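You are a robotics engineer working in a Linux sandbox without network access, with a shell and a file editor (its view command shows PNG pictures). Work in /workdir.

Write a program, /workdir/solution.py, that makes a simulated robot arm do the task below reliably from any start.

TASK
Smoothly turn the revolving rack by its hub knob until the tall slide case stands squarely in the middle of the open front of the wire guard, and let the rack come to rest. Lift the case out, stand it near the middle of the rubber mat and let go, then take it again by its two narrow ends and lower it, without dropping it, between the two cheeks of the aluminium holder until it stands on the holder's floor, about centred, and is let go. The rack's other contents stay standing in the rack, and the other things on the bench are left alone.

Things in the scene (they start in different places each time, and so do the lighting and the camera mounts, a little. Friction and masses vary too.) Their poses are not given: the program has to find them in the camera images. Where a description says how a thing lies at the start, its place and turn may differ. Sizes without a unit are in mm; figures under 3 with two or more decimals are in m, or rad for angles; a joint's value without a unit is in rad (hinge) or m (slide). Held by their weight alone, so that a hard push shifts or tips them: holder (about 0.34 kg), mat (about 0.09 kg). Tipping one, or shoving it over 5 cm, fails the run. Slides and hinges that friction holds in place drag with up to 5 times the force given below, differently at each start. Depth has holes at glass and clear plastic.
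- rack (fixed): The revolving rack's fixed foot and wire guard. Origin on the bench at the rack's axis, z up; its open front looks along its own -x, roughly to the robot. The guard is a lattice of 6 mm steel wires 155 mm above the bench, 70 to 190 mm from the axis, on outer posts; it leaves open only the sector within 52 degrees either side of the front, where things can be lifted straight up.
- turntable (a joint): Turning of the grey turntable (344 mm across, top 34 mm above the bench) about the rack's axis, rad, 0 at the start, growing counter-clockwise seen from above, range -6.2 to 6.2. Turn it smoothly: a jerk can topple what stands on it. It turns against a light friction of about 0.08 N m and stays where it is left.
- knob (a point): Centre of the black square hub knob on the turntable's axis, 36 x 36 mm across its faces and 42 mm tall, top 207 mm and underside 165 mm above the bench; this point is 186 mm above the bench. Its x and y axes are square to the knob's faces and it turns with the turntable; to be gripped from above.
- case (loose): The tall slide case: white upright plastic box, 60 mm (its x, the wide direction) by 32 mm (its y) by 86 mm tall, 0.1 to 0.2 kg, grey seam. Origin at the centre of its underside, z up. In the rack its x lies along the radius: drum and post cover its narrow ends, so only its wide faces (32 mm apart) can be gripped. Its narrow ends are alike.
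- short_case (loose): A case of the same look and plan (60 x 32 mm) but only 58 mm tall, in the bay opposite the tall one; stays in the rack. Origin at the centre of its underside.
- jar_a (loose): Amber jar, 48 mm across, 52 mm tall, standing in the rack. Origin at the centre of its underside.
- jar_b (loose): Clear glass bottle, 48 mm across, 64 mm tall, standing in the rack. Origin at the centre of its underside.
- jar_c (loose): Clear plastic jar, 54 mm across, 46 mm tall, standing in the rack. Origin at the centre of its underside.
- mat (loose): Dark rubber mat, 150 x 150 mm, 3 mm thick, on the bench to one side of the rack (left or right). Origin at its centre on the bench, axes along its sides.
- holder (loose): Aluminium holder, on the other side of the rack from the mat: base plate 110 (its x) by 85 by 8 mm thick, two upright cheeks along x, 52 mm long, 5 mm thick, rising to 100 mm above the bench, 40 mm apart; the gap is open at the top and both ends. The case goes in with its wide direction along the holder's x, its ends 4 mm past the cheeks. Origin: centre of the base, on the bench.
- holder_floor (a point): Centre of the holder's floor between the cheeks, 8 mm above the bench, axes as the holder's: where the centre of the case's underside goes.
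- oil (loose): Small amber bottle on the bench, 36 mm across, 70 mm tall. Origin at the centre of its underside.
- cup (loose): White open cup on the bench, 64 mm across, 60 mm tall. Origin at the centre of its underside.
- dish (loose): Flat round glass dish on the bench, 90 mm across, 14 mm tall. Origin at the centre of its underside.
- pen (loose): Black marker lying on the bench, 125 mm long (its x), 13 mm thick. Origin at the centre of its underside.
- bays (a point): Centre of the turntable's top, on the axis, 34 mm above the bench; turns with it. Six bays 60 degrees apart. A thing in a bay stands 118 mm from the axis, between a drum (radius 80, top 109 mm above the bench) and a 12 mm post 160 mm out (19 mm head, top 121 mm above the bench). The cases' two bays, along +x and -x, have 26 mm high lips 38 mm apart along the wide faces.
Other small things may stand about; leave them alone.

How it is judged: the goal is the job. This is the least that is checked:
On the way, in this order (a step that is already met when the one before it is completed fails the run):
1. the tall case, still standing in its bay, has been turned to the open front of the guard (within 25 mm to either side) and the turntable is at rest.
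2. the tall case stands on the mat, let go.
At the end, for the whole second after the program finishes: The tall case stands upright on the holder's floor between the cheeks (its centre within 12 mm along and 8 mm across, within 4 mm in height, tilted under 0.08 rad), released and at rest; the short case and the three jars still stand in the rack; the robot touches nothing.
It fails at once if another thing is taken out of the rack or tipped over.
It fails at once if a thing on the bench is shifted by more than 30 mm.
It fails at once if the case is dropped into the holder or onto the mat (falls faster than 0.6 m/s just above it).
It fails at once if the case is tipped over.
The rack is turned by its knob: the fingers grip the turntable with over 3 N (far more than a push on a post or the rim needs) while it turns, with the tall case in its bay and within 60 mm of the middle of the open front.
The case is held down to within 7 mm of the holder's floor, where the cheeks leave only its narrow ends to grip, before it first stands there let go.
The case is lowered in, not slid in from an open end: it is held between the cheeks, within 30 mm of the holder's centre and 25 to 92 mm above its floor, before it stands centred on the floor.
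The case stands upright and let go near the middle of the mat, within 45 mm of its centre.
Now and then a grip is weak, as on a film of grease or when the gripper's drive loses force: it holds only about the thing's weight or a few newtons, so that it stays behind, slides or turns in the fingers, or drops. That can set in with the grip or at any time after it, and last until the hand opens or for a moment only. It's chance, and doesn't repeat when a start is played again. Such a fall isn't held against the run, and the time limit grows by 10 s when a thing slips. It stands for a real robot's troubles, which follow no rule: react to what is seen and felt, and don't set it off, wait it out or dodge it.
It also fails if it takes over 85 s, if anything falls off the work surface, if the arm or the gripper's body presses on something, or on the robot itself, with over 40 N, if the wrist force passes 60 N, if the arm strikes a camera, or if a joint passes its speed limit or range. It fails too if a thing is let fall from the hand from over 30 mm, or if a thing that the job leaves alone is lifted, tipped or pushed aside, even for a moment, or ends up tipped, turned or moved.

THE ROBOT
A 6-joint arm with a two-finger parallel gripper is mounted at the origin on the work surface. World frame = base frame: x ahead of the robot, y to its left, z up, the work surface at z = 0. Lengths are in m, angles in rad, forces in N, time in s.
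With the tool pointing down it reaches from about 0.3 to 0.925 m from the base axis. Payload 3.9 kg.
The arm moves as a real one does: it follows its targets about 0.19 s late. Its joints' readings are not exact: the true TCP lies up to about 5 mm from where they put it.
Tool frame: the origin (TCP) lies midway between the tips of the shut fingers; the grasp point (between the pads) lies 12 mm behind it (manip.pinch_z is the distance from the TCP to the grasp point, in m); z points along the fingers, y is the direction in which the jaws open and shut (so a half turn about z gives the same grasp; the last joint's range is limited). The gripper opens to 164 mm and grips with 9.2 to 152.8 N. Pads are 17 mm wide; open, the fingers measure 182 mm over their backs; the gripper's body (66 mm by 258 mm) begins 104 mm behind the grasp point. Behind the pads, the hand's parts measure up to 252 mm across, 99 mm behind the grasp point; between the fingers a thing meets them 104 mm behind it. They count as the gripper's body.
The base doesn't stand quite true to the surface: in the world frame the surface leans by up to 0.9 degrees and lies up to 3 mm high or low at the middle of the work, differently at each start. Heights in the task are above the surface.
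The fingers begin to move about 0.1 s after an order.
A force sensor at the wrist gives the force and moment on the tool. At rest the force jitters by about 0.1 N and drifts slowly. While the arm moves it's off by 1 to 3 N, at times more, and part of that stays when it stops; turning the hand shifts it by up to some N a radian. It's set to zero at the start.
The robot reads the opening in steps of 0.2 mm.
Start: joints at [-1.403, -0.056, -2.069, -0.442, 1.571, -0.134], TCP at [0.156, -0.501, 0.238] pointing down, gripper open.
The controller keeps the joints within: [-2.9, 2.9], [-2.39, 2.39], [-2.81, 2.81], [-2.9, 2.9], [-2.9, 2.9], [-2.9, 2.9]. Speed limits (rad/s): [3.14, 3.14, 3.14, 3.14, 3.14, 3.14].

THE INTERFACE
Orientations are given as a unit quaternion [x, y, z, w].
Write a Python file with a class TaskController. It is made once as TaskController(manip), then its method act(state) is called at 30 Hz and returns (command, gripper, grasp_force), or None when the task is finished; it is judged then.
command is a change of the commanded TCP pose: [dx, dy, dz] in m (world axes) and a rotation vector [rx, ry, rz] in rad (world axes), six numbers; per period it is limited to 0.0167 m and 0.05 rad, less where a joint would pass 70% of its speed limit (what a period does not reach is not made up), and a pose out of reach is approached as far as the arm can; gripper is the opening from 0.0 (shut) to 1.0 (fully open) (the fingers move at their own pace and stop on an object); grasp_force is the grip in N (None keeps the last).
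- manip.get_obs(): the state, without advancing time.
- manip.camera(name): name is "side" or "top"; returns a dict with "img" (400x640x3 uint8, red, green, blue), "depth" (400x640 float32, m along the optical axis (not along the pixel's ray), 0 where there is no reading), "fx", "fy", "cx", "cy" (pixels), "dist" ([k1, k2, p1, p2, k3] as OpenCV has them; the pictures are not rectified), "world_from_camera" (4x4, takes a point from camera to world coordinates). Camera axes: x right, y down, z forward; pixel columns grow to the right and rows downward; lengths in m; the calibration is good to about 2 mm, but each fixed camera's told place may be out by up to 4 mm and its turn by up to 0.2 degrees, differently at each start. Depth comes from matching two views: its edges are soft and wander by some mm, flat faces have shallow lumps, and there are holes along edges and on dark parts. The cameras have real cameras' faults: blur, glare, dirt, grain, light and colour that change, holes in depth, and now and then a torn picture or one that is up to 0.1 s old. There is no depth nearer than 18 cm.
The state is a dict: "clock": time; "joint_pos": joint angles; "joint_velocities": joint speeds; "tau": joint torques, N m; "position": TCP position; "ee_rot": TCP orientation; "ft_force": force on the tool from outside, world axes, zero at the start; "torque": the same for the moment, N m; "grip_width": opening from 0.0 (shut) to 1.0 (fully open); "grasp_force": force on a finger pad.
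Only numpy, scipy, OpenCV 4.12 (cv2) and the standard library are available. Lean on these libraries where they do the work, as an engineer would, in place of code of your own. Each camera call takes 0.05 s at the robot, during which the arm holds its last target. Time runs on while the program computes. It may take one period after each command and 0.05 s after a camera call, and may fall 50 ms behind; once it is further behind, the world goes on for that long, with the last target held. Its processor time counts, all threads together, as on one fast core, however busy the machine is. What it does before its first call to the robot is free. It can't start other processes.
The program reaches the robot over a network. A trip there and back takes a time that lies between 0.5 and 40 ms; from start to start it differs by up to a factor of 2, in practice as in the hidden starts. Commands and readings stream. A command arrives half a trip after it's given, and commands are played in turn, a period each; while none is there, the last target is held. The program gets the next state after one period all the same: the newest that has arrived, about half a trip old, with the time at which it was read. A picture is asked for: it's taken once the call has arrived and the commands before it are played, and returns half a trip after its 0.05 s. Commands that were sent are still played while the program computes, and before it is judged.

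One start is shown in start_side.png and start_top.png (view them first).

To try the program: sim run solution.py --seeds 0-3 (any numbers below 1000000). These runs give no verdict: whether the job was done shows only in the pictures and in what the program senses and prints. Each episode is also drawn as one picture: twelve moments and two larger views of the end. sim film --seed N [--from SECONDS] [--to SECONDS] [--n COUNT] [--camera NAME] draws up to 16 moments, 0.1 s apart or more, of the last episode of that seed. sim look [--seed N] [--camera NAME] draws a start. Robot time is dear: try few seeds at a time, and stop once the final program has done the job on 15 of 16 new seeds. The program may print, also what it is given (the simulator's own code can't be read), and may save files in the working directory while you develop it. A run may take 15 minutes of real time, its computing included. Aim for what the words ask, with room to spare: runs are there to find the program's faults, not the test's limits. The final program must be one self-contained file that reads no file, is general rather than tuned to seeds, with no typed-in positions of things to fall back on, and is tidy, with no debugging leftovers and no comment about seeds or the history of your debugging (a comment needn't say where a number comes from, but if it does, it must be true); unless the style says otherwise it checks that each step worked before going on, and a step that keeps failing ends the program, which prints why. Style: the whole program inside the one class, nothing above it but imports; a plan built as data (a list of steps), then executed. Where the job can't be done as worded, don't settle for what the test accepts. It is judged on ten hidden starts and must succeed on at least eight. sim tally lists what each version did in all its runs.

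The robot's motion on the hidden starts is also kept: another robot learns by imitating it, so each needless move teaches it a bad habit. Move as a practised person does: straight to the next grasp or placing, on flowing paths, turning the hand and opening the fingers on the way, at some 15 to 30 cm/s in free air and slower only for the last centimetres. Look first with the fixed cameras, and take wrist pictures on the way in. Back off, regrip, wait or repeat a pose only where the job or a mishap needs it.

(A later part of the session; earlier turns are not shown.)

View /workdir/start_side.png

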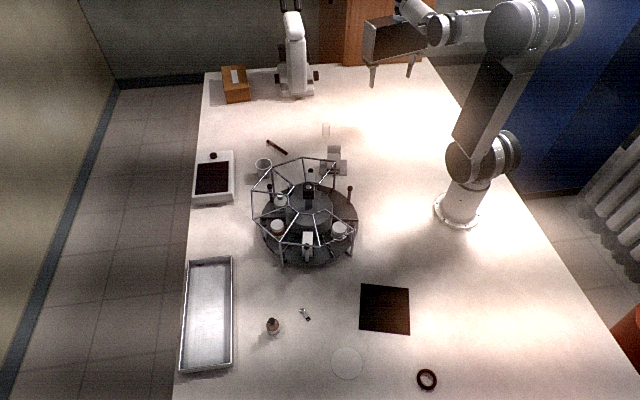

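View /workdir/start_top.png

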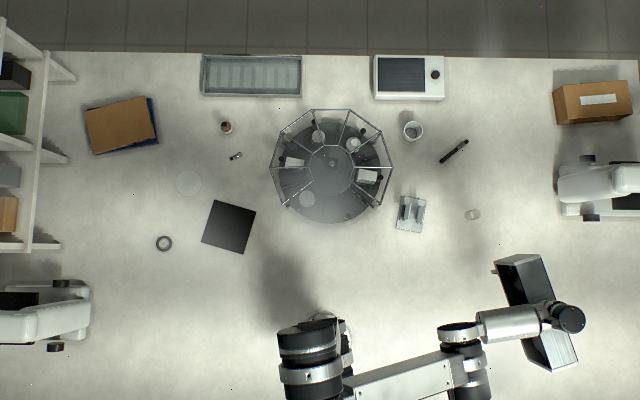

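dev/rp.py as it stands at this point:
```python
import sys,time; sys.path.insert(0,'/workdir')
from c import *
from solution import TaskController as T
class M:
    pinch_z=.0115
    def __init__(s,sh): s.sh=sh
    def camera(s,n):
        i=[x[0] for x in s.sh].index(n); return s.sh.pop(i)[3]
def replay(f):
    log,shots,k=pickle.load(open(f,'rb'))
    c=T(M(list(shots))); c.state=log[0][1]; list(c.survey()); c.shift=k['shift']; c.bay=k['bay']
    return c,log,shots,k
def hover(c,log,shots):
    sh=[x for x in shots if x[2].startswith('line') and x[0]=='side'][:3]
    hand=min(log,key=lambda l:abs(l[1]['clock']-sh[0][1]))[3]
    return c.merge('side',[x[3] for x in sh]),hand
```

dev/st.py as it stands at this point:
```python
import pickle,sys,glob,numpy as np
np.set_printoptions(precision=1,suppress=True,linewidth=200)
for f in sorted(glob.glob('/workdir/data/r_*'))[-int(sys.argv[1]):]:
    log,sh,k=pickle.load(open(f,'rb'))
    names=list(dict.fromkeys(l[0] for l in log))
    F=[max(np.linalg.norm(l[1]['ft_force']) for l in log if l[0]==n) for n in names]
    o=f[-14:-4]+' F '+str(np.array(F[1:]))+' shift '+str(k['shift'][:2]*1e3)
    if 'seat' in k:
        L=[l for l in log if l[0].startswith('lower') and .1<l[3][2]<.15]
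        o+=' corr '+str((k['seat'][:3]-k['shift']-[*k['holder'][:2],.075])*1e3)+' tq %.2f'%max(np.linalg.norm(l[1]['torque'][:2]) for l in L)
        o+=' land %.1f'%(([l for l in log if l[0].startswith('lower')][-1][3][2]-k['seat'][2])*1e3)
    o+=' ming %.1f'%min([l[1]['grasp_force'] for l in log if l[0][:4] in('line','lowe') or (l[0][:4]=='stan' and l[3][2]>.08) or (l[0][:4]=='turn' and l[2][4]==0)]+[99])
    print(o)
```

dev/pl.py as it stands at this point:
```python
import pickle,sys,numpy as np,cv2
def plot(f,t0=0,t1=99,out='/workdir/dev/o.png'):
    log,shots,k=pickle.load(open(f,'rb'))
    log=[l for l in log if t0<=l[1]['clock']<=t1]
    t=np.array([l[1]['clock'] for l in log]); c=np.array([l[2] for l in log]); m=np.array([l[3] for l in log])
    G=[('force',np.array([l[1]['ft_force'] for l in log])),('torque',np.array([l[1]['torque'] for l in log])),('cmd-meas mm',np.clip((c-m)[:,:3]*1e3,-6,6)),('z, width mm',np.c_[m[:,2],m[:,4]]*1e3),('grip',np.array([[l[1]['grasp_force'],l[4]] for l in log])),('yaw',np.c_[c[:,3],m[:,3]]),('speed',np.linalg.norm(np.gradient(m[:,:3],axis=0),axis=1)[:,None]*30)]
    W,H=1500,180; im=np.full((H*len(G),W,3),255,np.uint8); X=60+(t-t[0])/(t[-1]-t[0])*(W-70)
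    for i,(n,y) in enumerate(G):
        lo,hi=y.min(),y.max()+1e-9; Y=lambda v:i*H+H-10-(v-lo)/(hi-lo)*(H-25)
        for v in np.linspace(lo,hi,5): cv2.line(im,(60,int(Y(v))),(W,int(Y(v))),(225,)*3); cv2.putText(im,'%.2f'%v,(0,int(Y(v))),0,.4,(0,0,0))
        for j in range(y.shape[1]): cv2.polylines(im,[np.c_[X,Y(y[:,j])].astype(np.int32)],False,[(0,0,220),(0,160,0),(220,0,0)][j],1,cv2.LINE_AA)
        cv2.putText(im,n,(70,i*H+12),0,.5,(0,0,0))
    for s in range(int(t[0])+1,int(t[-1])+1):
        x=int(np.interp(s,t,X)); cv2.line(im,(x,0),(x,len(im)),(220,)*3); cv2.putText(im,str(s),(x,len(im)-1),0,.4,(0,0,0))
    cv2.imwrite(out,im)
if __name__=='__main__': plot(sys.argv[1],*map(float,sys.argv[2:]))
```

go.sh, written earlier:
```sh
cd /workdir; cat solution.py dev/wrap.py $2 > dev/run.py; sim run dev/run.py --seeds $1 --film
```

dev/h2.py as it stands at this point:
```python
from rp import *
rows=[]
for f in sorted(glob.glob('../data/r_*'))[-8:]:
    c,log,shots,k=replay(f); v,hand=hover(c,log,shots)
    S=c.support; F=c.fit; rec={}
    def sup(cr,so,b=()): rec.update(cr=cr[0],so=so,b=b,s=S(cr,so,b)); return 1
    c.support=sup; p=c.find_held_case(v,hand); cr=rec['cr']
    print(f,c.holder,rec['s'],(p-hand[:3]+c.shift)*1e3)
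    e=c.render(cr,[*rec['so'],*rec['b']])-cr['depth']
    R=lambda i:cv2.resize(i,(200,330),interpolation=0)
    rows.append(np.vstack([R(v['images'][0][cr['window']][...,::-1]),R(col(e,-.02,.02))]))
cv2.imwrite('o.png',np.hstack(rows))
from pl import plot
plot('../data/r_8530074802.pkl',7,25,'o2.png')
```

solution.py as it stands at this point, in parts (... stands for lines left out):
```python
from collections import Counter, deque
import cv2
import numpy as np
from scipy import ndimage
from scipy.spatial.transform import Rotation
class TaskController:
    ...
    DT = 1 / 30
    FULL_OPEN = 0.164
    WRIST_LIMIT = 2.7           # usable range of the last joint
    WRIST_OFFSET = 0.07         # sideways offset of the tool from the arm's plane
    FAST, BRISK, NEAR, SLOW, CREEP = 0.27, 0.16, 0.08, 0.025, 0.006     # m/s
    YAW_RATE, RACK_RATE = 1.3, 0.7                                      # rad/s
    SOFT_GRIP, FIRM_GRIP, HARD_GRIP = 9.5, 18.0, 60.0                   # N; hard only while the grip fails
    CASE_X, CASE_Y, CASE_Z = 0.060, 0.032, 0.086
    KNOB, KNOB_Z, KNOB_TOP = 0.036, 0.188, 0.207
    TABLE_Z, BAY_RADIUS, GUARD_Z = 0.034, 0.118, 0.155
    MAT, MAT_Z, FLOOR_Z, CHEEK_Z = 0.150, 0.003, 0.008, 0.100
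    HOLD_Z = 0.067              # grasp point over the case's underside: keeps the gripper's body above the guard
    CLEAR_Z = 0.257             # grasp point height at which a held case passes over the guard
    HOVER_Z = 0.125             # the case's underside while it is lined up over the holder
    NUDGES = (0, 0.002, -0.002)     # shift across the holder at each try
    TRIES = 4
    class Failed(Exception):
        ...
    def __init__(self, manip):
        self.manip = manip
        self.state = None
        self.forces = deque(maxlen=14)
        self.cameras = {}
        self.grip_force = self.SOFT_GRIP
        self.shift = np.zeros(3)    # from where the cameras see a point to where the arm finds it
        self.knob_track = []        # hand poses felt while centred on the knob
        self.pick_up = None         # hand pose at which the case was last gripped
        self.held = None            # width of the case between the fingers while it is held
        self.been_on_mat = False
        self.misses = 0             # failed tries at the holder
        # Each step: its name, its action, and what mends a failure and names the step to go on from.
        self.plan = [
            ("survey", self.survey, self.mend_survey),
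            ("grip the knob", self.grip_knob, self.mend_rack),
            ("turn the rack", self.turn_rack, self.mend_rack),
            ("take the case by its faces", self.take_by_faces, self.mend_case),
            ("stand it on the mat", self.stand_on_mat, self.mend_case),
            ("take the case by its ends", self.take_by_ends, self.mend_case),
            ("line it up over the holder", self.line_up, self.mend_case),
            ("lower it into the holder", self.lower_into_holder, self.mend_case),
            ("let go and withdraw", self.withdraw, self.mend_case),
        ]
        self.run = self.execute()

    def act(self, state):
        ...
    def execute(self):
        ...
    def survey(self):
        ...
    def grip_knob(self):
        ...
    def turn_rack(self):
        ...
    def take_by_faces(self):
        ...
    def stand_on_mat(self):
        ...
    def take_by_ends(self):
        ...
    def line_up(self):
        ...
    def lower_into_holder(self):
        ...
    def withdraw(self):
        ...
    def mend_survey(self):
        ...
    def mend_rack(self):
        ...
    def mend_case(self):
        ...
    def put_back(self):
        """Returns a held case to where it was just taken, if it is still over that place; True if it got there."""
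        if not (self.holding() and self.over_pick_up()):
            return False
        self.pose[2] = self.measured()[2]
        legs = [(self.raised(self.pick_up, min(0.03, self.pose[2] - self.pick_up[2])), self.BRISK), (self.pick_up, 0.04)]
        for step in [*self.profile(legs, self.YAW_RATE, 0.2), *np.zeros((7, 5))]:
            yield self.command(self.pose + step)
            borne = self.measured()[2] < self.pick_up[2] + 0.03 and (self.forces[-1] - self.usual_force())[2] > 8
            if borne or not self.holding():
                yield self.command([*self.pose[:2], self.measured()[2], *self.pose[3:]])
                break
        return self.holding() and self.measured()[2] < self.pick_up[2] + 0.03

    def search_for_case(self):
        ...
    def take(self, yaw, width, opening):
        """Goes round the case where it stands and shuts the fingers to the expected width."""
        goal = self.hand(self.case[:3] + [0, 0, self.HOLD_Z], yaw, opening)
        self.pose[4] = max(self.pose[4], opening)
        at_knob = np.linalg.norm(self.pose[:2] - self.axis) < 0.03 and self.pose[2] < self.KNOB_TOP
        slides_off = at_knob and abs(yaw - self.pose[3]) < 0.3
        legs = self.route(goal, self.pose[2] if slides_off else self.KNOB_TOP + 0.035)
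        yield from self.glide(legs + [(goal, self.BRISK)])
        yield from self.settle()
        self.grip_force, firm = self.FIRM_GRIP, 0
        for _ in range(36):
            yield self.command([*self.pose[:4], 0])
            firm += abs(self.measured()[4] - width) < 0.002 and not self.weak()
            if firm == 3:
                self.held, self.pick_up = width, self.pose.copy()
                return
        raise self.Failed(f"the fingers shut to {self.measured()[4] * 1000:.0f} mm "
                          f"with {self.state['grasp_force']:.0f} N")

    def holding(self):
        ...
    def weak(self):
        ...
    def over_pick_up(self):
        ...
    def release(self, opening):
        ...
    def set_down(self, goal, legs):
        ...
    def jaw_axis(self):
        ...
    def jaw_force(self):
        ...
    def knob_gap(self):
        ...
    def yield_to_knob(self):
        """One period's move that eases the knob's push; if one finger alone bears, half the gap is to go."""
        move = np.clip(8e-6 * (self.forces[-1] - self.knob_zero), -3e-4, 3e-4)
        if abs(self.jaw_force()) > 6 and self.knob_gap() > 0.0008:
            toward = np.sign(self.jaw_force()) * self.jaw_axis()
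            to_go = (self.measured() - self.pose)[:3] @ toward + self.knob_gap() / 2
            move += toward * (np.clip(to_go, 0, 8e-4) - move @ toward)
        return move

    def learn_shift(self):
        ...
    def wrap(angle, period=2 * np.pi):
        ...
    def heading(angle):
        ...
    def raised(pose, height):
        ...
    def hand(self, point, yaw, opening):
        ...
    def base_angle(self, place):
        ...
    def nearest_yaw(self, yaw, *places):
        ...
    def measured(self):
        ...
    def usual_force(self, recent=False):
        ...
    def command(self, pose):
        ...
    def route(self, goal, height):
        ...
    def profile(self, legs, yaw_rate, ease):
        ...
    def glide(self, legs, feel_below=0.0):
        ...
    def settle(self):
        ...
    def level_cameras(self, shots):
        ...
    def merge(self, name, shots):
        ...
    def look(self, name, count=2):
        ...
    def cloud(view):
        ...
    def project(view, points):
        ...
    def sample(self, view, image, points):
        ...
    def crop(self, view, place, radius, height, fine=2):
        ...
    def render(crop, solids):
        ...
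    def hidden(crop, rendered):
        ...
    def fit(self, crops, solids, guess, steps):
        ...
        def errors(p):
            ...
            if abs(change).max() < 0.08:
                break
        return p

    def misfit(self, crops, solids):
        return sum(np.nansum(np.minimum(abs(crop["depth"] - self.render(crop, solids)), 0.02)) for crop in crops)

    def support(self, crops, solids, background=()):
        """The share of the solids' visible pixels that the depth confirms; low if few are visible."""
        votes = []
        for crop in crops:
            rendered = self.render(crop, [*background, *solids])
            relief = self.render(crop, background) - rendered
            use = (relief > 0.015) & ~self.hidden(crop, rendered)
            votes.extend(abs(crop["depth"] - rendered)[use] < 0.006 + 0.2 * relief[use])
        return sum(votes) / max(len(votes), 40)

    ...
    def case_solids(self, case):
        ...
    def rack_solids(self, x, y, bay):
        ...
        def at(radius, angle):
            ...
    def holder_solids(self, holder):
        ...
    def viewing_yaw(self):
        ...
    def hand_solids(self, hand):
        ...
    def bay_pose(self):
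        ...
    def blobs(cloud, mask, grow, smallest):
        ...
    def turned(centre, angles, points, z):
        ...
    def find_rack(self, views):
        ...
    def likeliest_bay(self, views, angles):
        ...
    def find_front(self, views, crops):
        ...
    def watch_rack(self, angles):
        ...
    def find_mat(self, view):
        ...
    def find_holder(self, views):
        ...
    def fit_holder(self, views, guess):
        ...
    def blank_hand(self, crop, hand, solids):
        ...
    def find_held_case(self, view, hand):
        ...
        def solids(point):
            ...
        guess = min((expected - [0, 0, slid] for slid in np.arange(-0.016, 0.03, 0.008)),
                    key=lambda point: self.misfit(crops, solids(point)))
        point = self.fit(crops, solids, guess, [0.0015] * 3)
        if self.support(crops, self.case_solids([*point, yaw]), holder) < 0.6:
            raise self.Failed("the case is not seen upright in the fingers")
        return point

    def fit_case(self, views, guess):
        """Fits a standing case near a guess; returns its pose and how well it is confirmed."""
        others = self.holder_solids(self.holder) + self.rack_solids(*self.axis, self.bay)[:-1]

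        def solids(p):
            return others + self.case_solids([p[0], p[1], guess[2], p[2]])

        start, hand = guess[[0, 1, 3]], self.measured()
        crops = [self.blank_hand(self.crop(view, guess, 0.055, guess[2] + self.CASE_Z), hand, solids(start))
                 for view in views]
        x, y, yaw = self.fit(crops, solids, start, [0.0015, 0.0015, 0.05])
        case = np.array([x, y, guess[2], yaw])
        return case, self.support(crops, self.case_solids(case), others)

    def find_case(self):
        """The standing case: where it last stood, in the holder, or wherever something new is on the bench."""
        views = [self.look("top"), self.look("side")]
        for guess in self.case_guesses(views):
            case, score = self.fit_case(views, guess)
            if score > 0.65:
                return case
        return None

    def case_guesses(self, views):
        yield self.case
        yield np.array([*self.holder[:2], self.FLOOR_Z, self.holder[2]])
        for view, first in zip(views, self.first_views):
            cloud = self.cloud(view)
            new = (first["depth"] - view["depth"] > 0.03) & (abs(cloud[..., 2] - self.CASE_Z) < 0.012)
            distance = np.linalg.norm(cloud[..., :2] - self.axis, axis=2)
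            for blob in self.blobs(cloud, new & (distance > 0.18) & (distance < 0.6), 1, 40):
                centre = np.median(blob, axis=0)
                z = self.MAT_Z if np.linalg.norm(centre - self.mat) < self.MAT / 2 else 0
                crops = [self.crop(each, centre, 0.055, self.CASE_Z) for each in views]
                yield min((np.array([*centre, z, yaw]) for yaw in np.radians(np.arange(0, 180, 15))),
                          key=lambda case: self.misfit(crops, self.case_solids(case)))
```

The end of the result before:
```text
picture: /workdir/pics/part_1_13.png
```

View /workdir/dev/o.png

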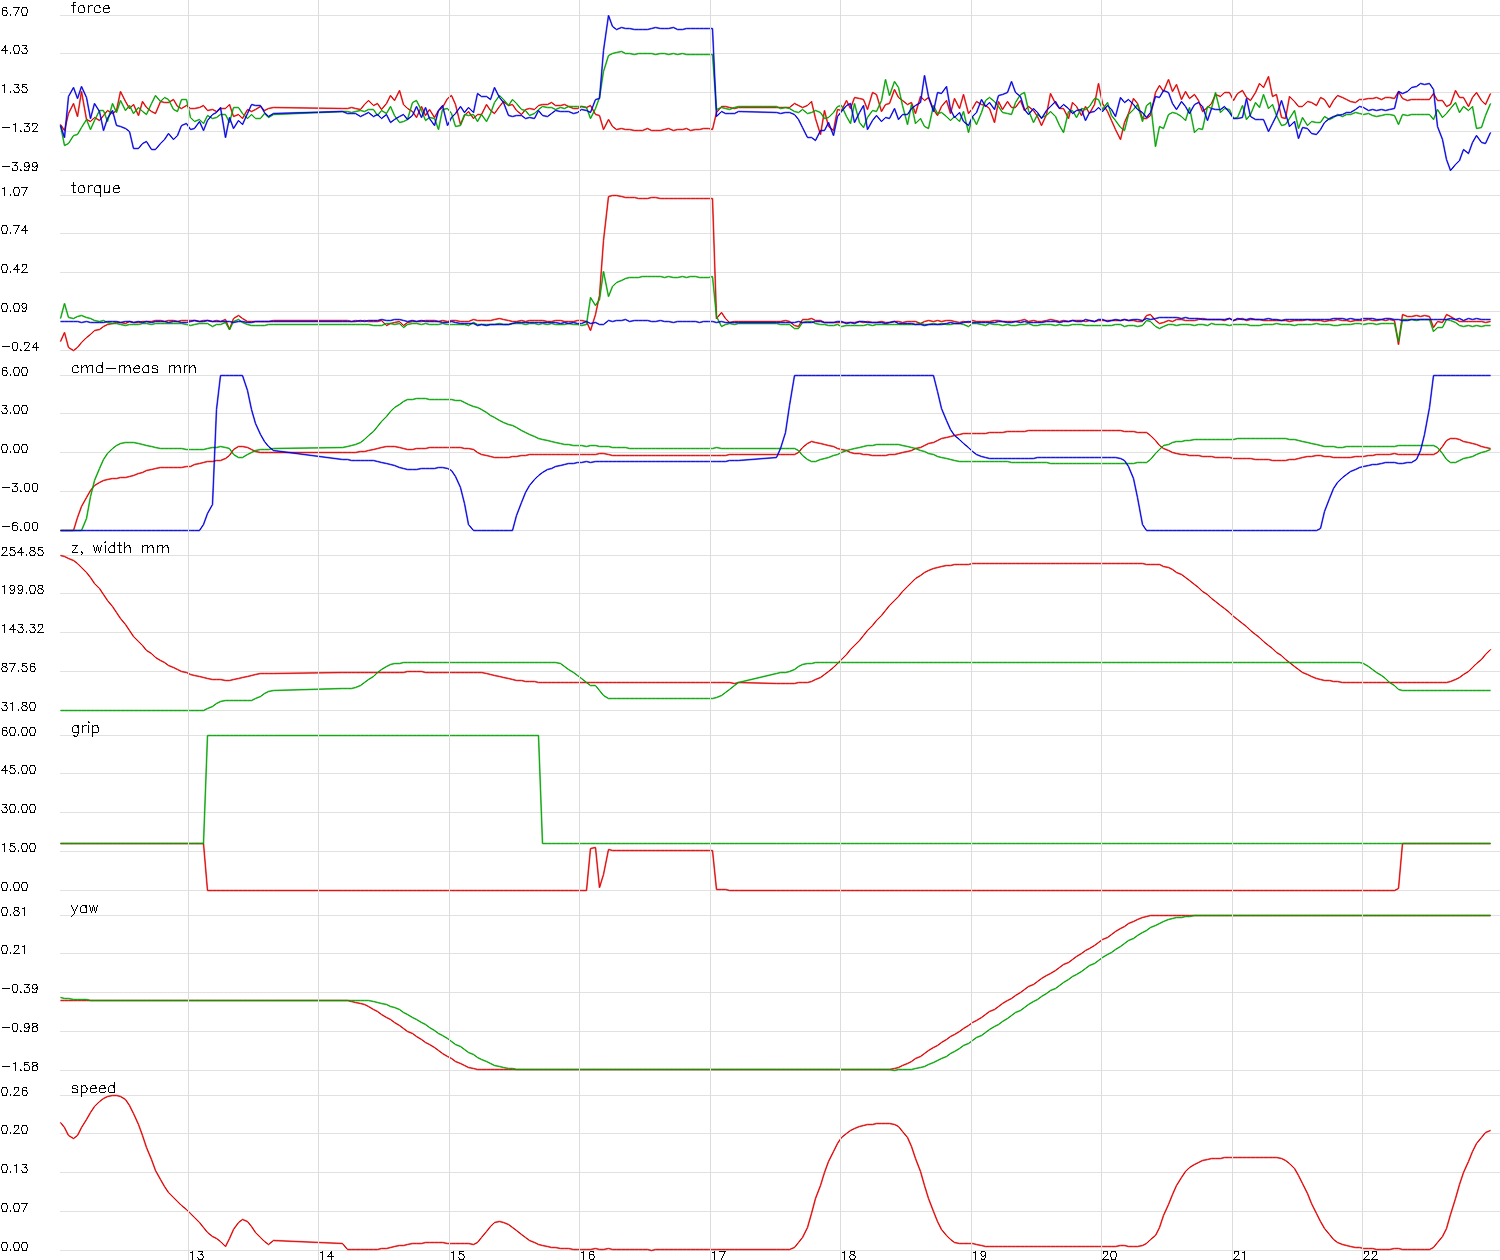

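```bash
cd /workdir; python3 - <<'E'
s=open('solution.py').read()
def R(a,b):
    global s
    assert s.count(a)==1,a
    s=s.replace(a,b)
R("self.knob_gap() > 0.0008:","self.knob_gap() > 0.0002:")
R("@ toward + self.knob_gap() / 2\n","@ toward + 0.4 * self.knob_gap()\n")
R("TRIES = 4","TRIES = 6")
R('''        at_knob = np.linalg.norm(self.pose[:2] - self.axis) < 0.03 and self.pose[2] < self.KNOB_TOP
        slides_off = at_knob and abs(yaw - self.pose[3]) < 0.3
        legs = self.route(goal, self.pose[2] if slides_off else self.KNOB_TOP + 0.035)
        yield from self.glide(legs + [(goal, self.BRISK)])
''','''        at_knob = np.linalg.norm(self.pose[:2] - self.axis) < 0.03
        if np.linalg.norm(self.pose[:2] - goal[:2]) < 0.05:
            height = max(self.pose[2], goal[2] + 0.06)
        elif at_knob and abs(yaw - self.pose[3]) < 0.3:
            height = self.pose[2]   # the open fingers slide off the knob sideways
        else:
            height = self.KNOB_TOP + 0.035
        yield from self.glide(self.route(goal, height) + [(goal, self.BRISK)])
''')
R('''            if borne or not self.holding():
''','''            if borne or not self.holding() or self.measured()[2] < self.pick_up[2] + 0.0005 > self.pose[2]:
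''')
R('''            if borne or not self.holding() or self.measured()[2] < self.pick_up[2] + 0.0005 > self.pose[2]:
''','''            if borne or not self.holding():
''')
R('''        for step in [*self.profile(legs, self.YAW_RATE, 0.2), *np.zeros((7, 5))]:
''','''        lifted = self.pose[2] > self.pick_up[2] + 0.001
        for step in [*self.profile(legs, self.YAW_RATE, 0.2), *np.zeros((7, 5))] if lifted else []:
''')
R('''    def support(self, crops, solids, background=()):
        """The share of the solids' visible pixels that the depth confirms; low if few are visible."""''','''    def support(self, crops, solids, background=(), enough=60):
        """The share of the solids' visible pixels that the depth confirms; low unless enough are visible."""''')
R("max(len(votes), 40)","max(len(votes), enough)")
R("def fit_case(self, views, guess):","def fit_case(self, views, guess, enough):")
R("self.case_solids(case), others)","self.case_solids(case), others, enough)")
R('''        for guess in self.case_guesses(views):
            case, score = self.fit_case(views, guess)
''','''        for guess, enough in self.case_guesses(views):
            case, score = self.fit_case(views, guess, enough)
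''')
R('''        yield self.case
        yield np.array([*self.holder[:2], self.FLOOR_Z, self.holder[2]])
''','''        """Poses to try, each with the pixels needed to confirm it: more where the yaw is not known beforehand."""
        yield self.case, 100
        yield np.array([*self.holder[:2], self.FLOOR_Z, self.holder[2]]), 100
''')
R('''                yield min((np.array([*centre, z, yaw]) for yaw in np.radians(np.arange(0, 180, 15))),
                          key=lambda case: self.misfit(crops, self.case_solids(case)))''','''                cases = [np.array([*centre, z, yaw]) for yaw in np.radians(np.arange(0, 180, 15))]
                yield min(cases, key=lambda case: self.misfit(crops, self.case_solids(case))), 450''')
open('solution.py','w').write(s)
E
cd dev; cat > h3.py <<'E'
from rp import *
for f in sorted(glob.glob('../data/r_*'))[-9:]:
    c,log,shots,k=replay(f); c.holder=k['holder']
    groups={}
    for x in shots[6:]: groups.setdefault((round(x[1],2),x[2]),[]).append(x)
    print(f,'Tz %.2f'%max(abs(l[1]['torque'][2]) for l in log if l[0]=='turn the rack'))
    for (t,n),g in groups.items():
        if len(g)!=4: continue
        c.state=min(log,key=lambda l:abs(l[1]['clock']-t))[1]
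        V=[c.merge(m,[x[3] for x in g if x[0]==m]) for m in('top','side')]; c.case=c.bay_pose()
        for gs,en in c.case_guesses(V):
            cs,sc=c.fit_case(V,gs,1); n_ok=c.fit_case(V,gs,10000)[1]*10000
            if sc>.3: print('   ',t,n[:8],cs.round(3),'score %.2f n %d need %d'%(sc,n_ok/sc,en))
E
python3 h3.py
cat > inj4.py <<'E'
W=TaskController
class TaskController(W):
    "8 mm extra calibration error along the pads; stop after the turn"
    def grip_knob(s):
        s.shift[:2]=.008*s.heading(s.bay)
        s.plan=s.plan[:3]
        yield from W.grip_knob(s)
E
cd ..; bash dev/go.sh 19,1,12 dev/inj4.py | grep -v drawn; python3 dev/st.py 3; python3 dev/pl.py $(ls data/r_*|tail -1) 4 12
```

View /workdir/dev/o.png

```text
../data/r_8726111062.pkl Tz 0.28
../data/r_8727092048.pkl Tz 0.31
../data/r_8741127662.pkl Tz 0.31
../data/r_8741843433.pkl Tz 0.48
../data/r_8861098467.pkl Tz 0.31
    30.77 let go a [ 0.453  0.301  0.008 -0.49 ] score 0.97 n 399 need 100
    30.77 let go a [0.452 0.296 0.    0.246] score 0.74 n 356 need 450
    30.77 let go a [0.451 0.298 0.    2.6  ] score 0.91 n 380 need 450
../data/r_8863871335.pkl Tz 0.20
    35.11 let go a [0.364 0.387 0.008 0.595] score 0.96 n 637 need 100
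    35.11 let go a [0.363 0.386 0.    0.592] score 0.96 n 613 need 450
    35.11 let go a [0.372 0.392 0.    2.194] score 0.68 n 498 need 450
../data/r_8919097970.pkl Tz 0.30
    13.65 stand it [ 0.399 -0.309  0.003 -0.013] score 0.84 n 224 need 450
    17.22 take the [ 0.408 -0.317  0.003 -0.75 ] score 0.94 n 300 need 450
    29.33 lower it [ 0.438  0.299  0.008 -0.486] score 0.98 n 221 need 100
    29.33 lower it [0.438 0.3   0.    2.613] score 0.96 n 218 need 450
../data/r_8932786818.pkl Tz 0.29
../data/r_8932911101.pkl Tz 0.32
seed 19: ran (10.14 s, 0.26 s of it while the program computed)
  peaks (forces smoothed over 0.04 s; joint_speed as a share of its limit): {'wrist_N': 30.57, 'joint_speed': 0.22}
  printed:
    Done: the case stands in the holder.
    /workdir/data/r_9005876415.pkl survey@0.0 grip the @0.6 turn the @4.9
seed 1: ran (9.94 s, 0.29 s of it while the program computed)
  peaks (forces smoothed over 0.04 s; joint_speed as a share of its limit): {'wrist_N': 20.99, 'joint_speed': 0.24}
  printed:
    Done: the case stands in the holder.
    /workdir/data/r_9006982206.pkl survey@0.0 grip the @0.6 turn the @5.0
seed 12: ran (10.92 s, 0.26 s of it while the program computed)
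  peaks (forces smoothed over 0.04 s; joint_speed as a share of its limit): {'wrist_N': 24.41, 'joint_speed': 0.35}
  printed:
    Done: the case stands in the holder.
    /workdir/data/r_9007268510.pkl survey@0.0 grip the @0.6 turn the @4.9
3 run
9005876415 F [25.5 32. ] shift [-1.6 -3.5] ming 17.9
9006982206 F [22.9 15.9] shift [ 5.2 -2.9] ming 17.9
9007268510 F [26.4 22.6] shift [ 2.6 -2.1] ming 18.0
```

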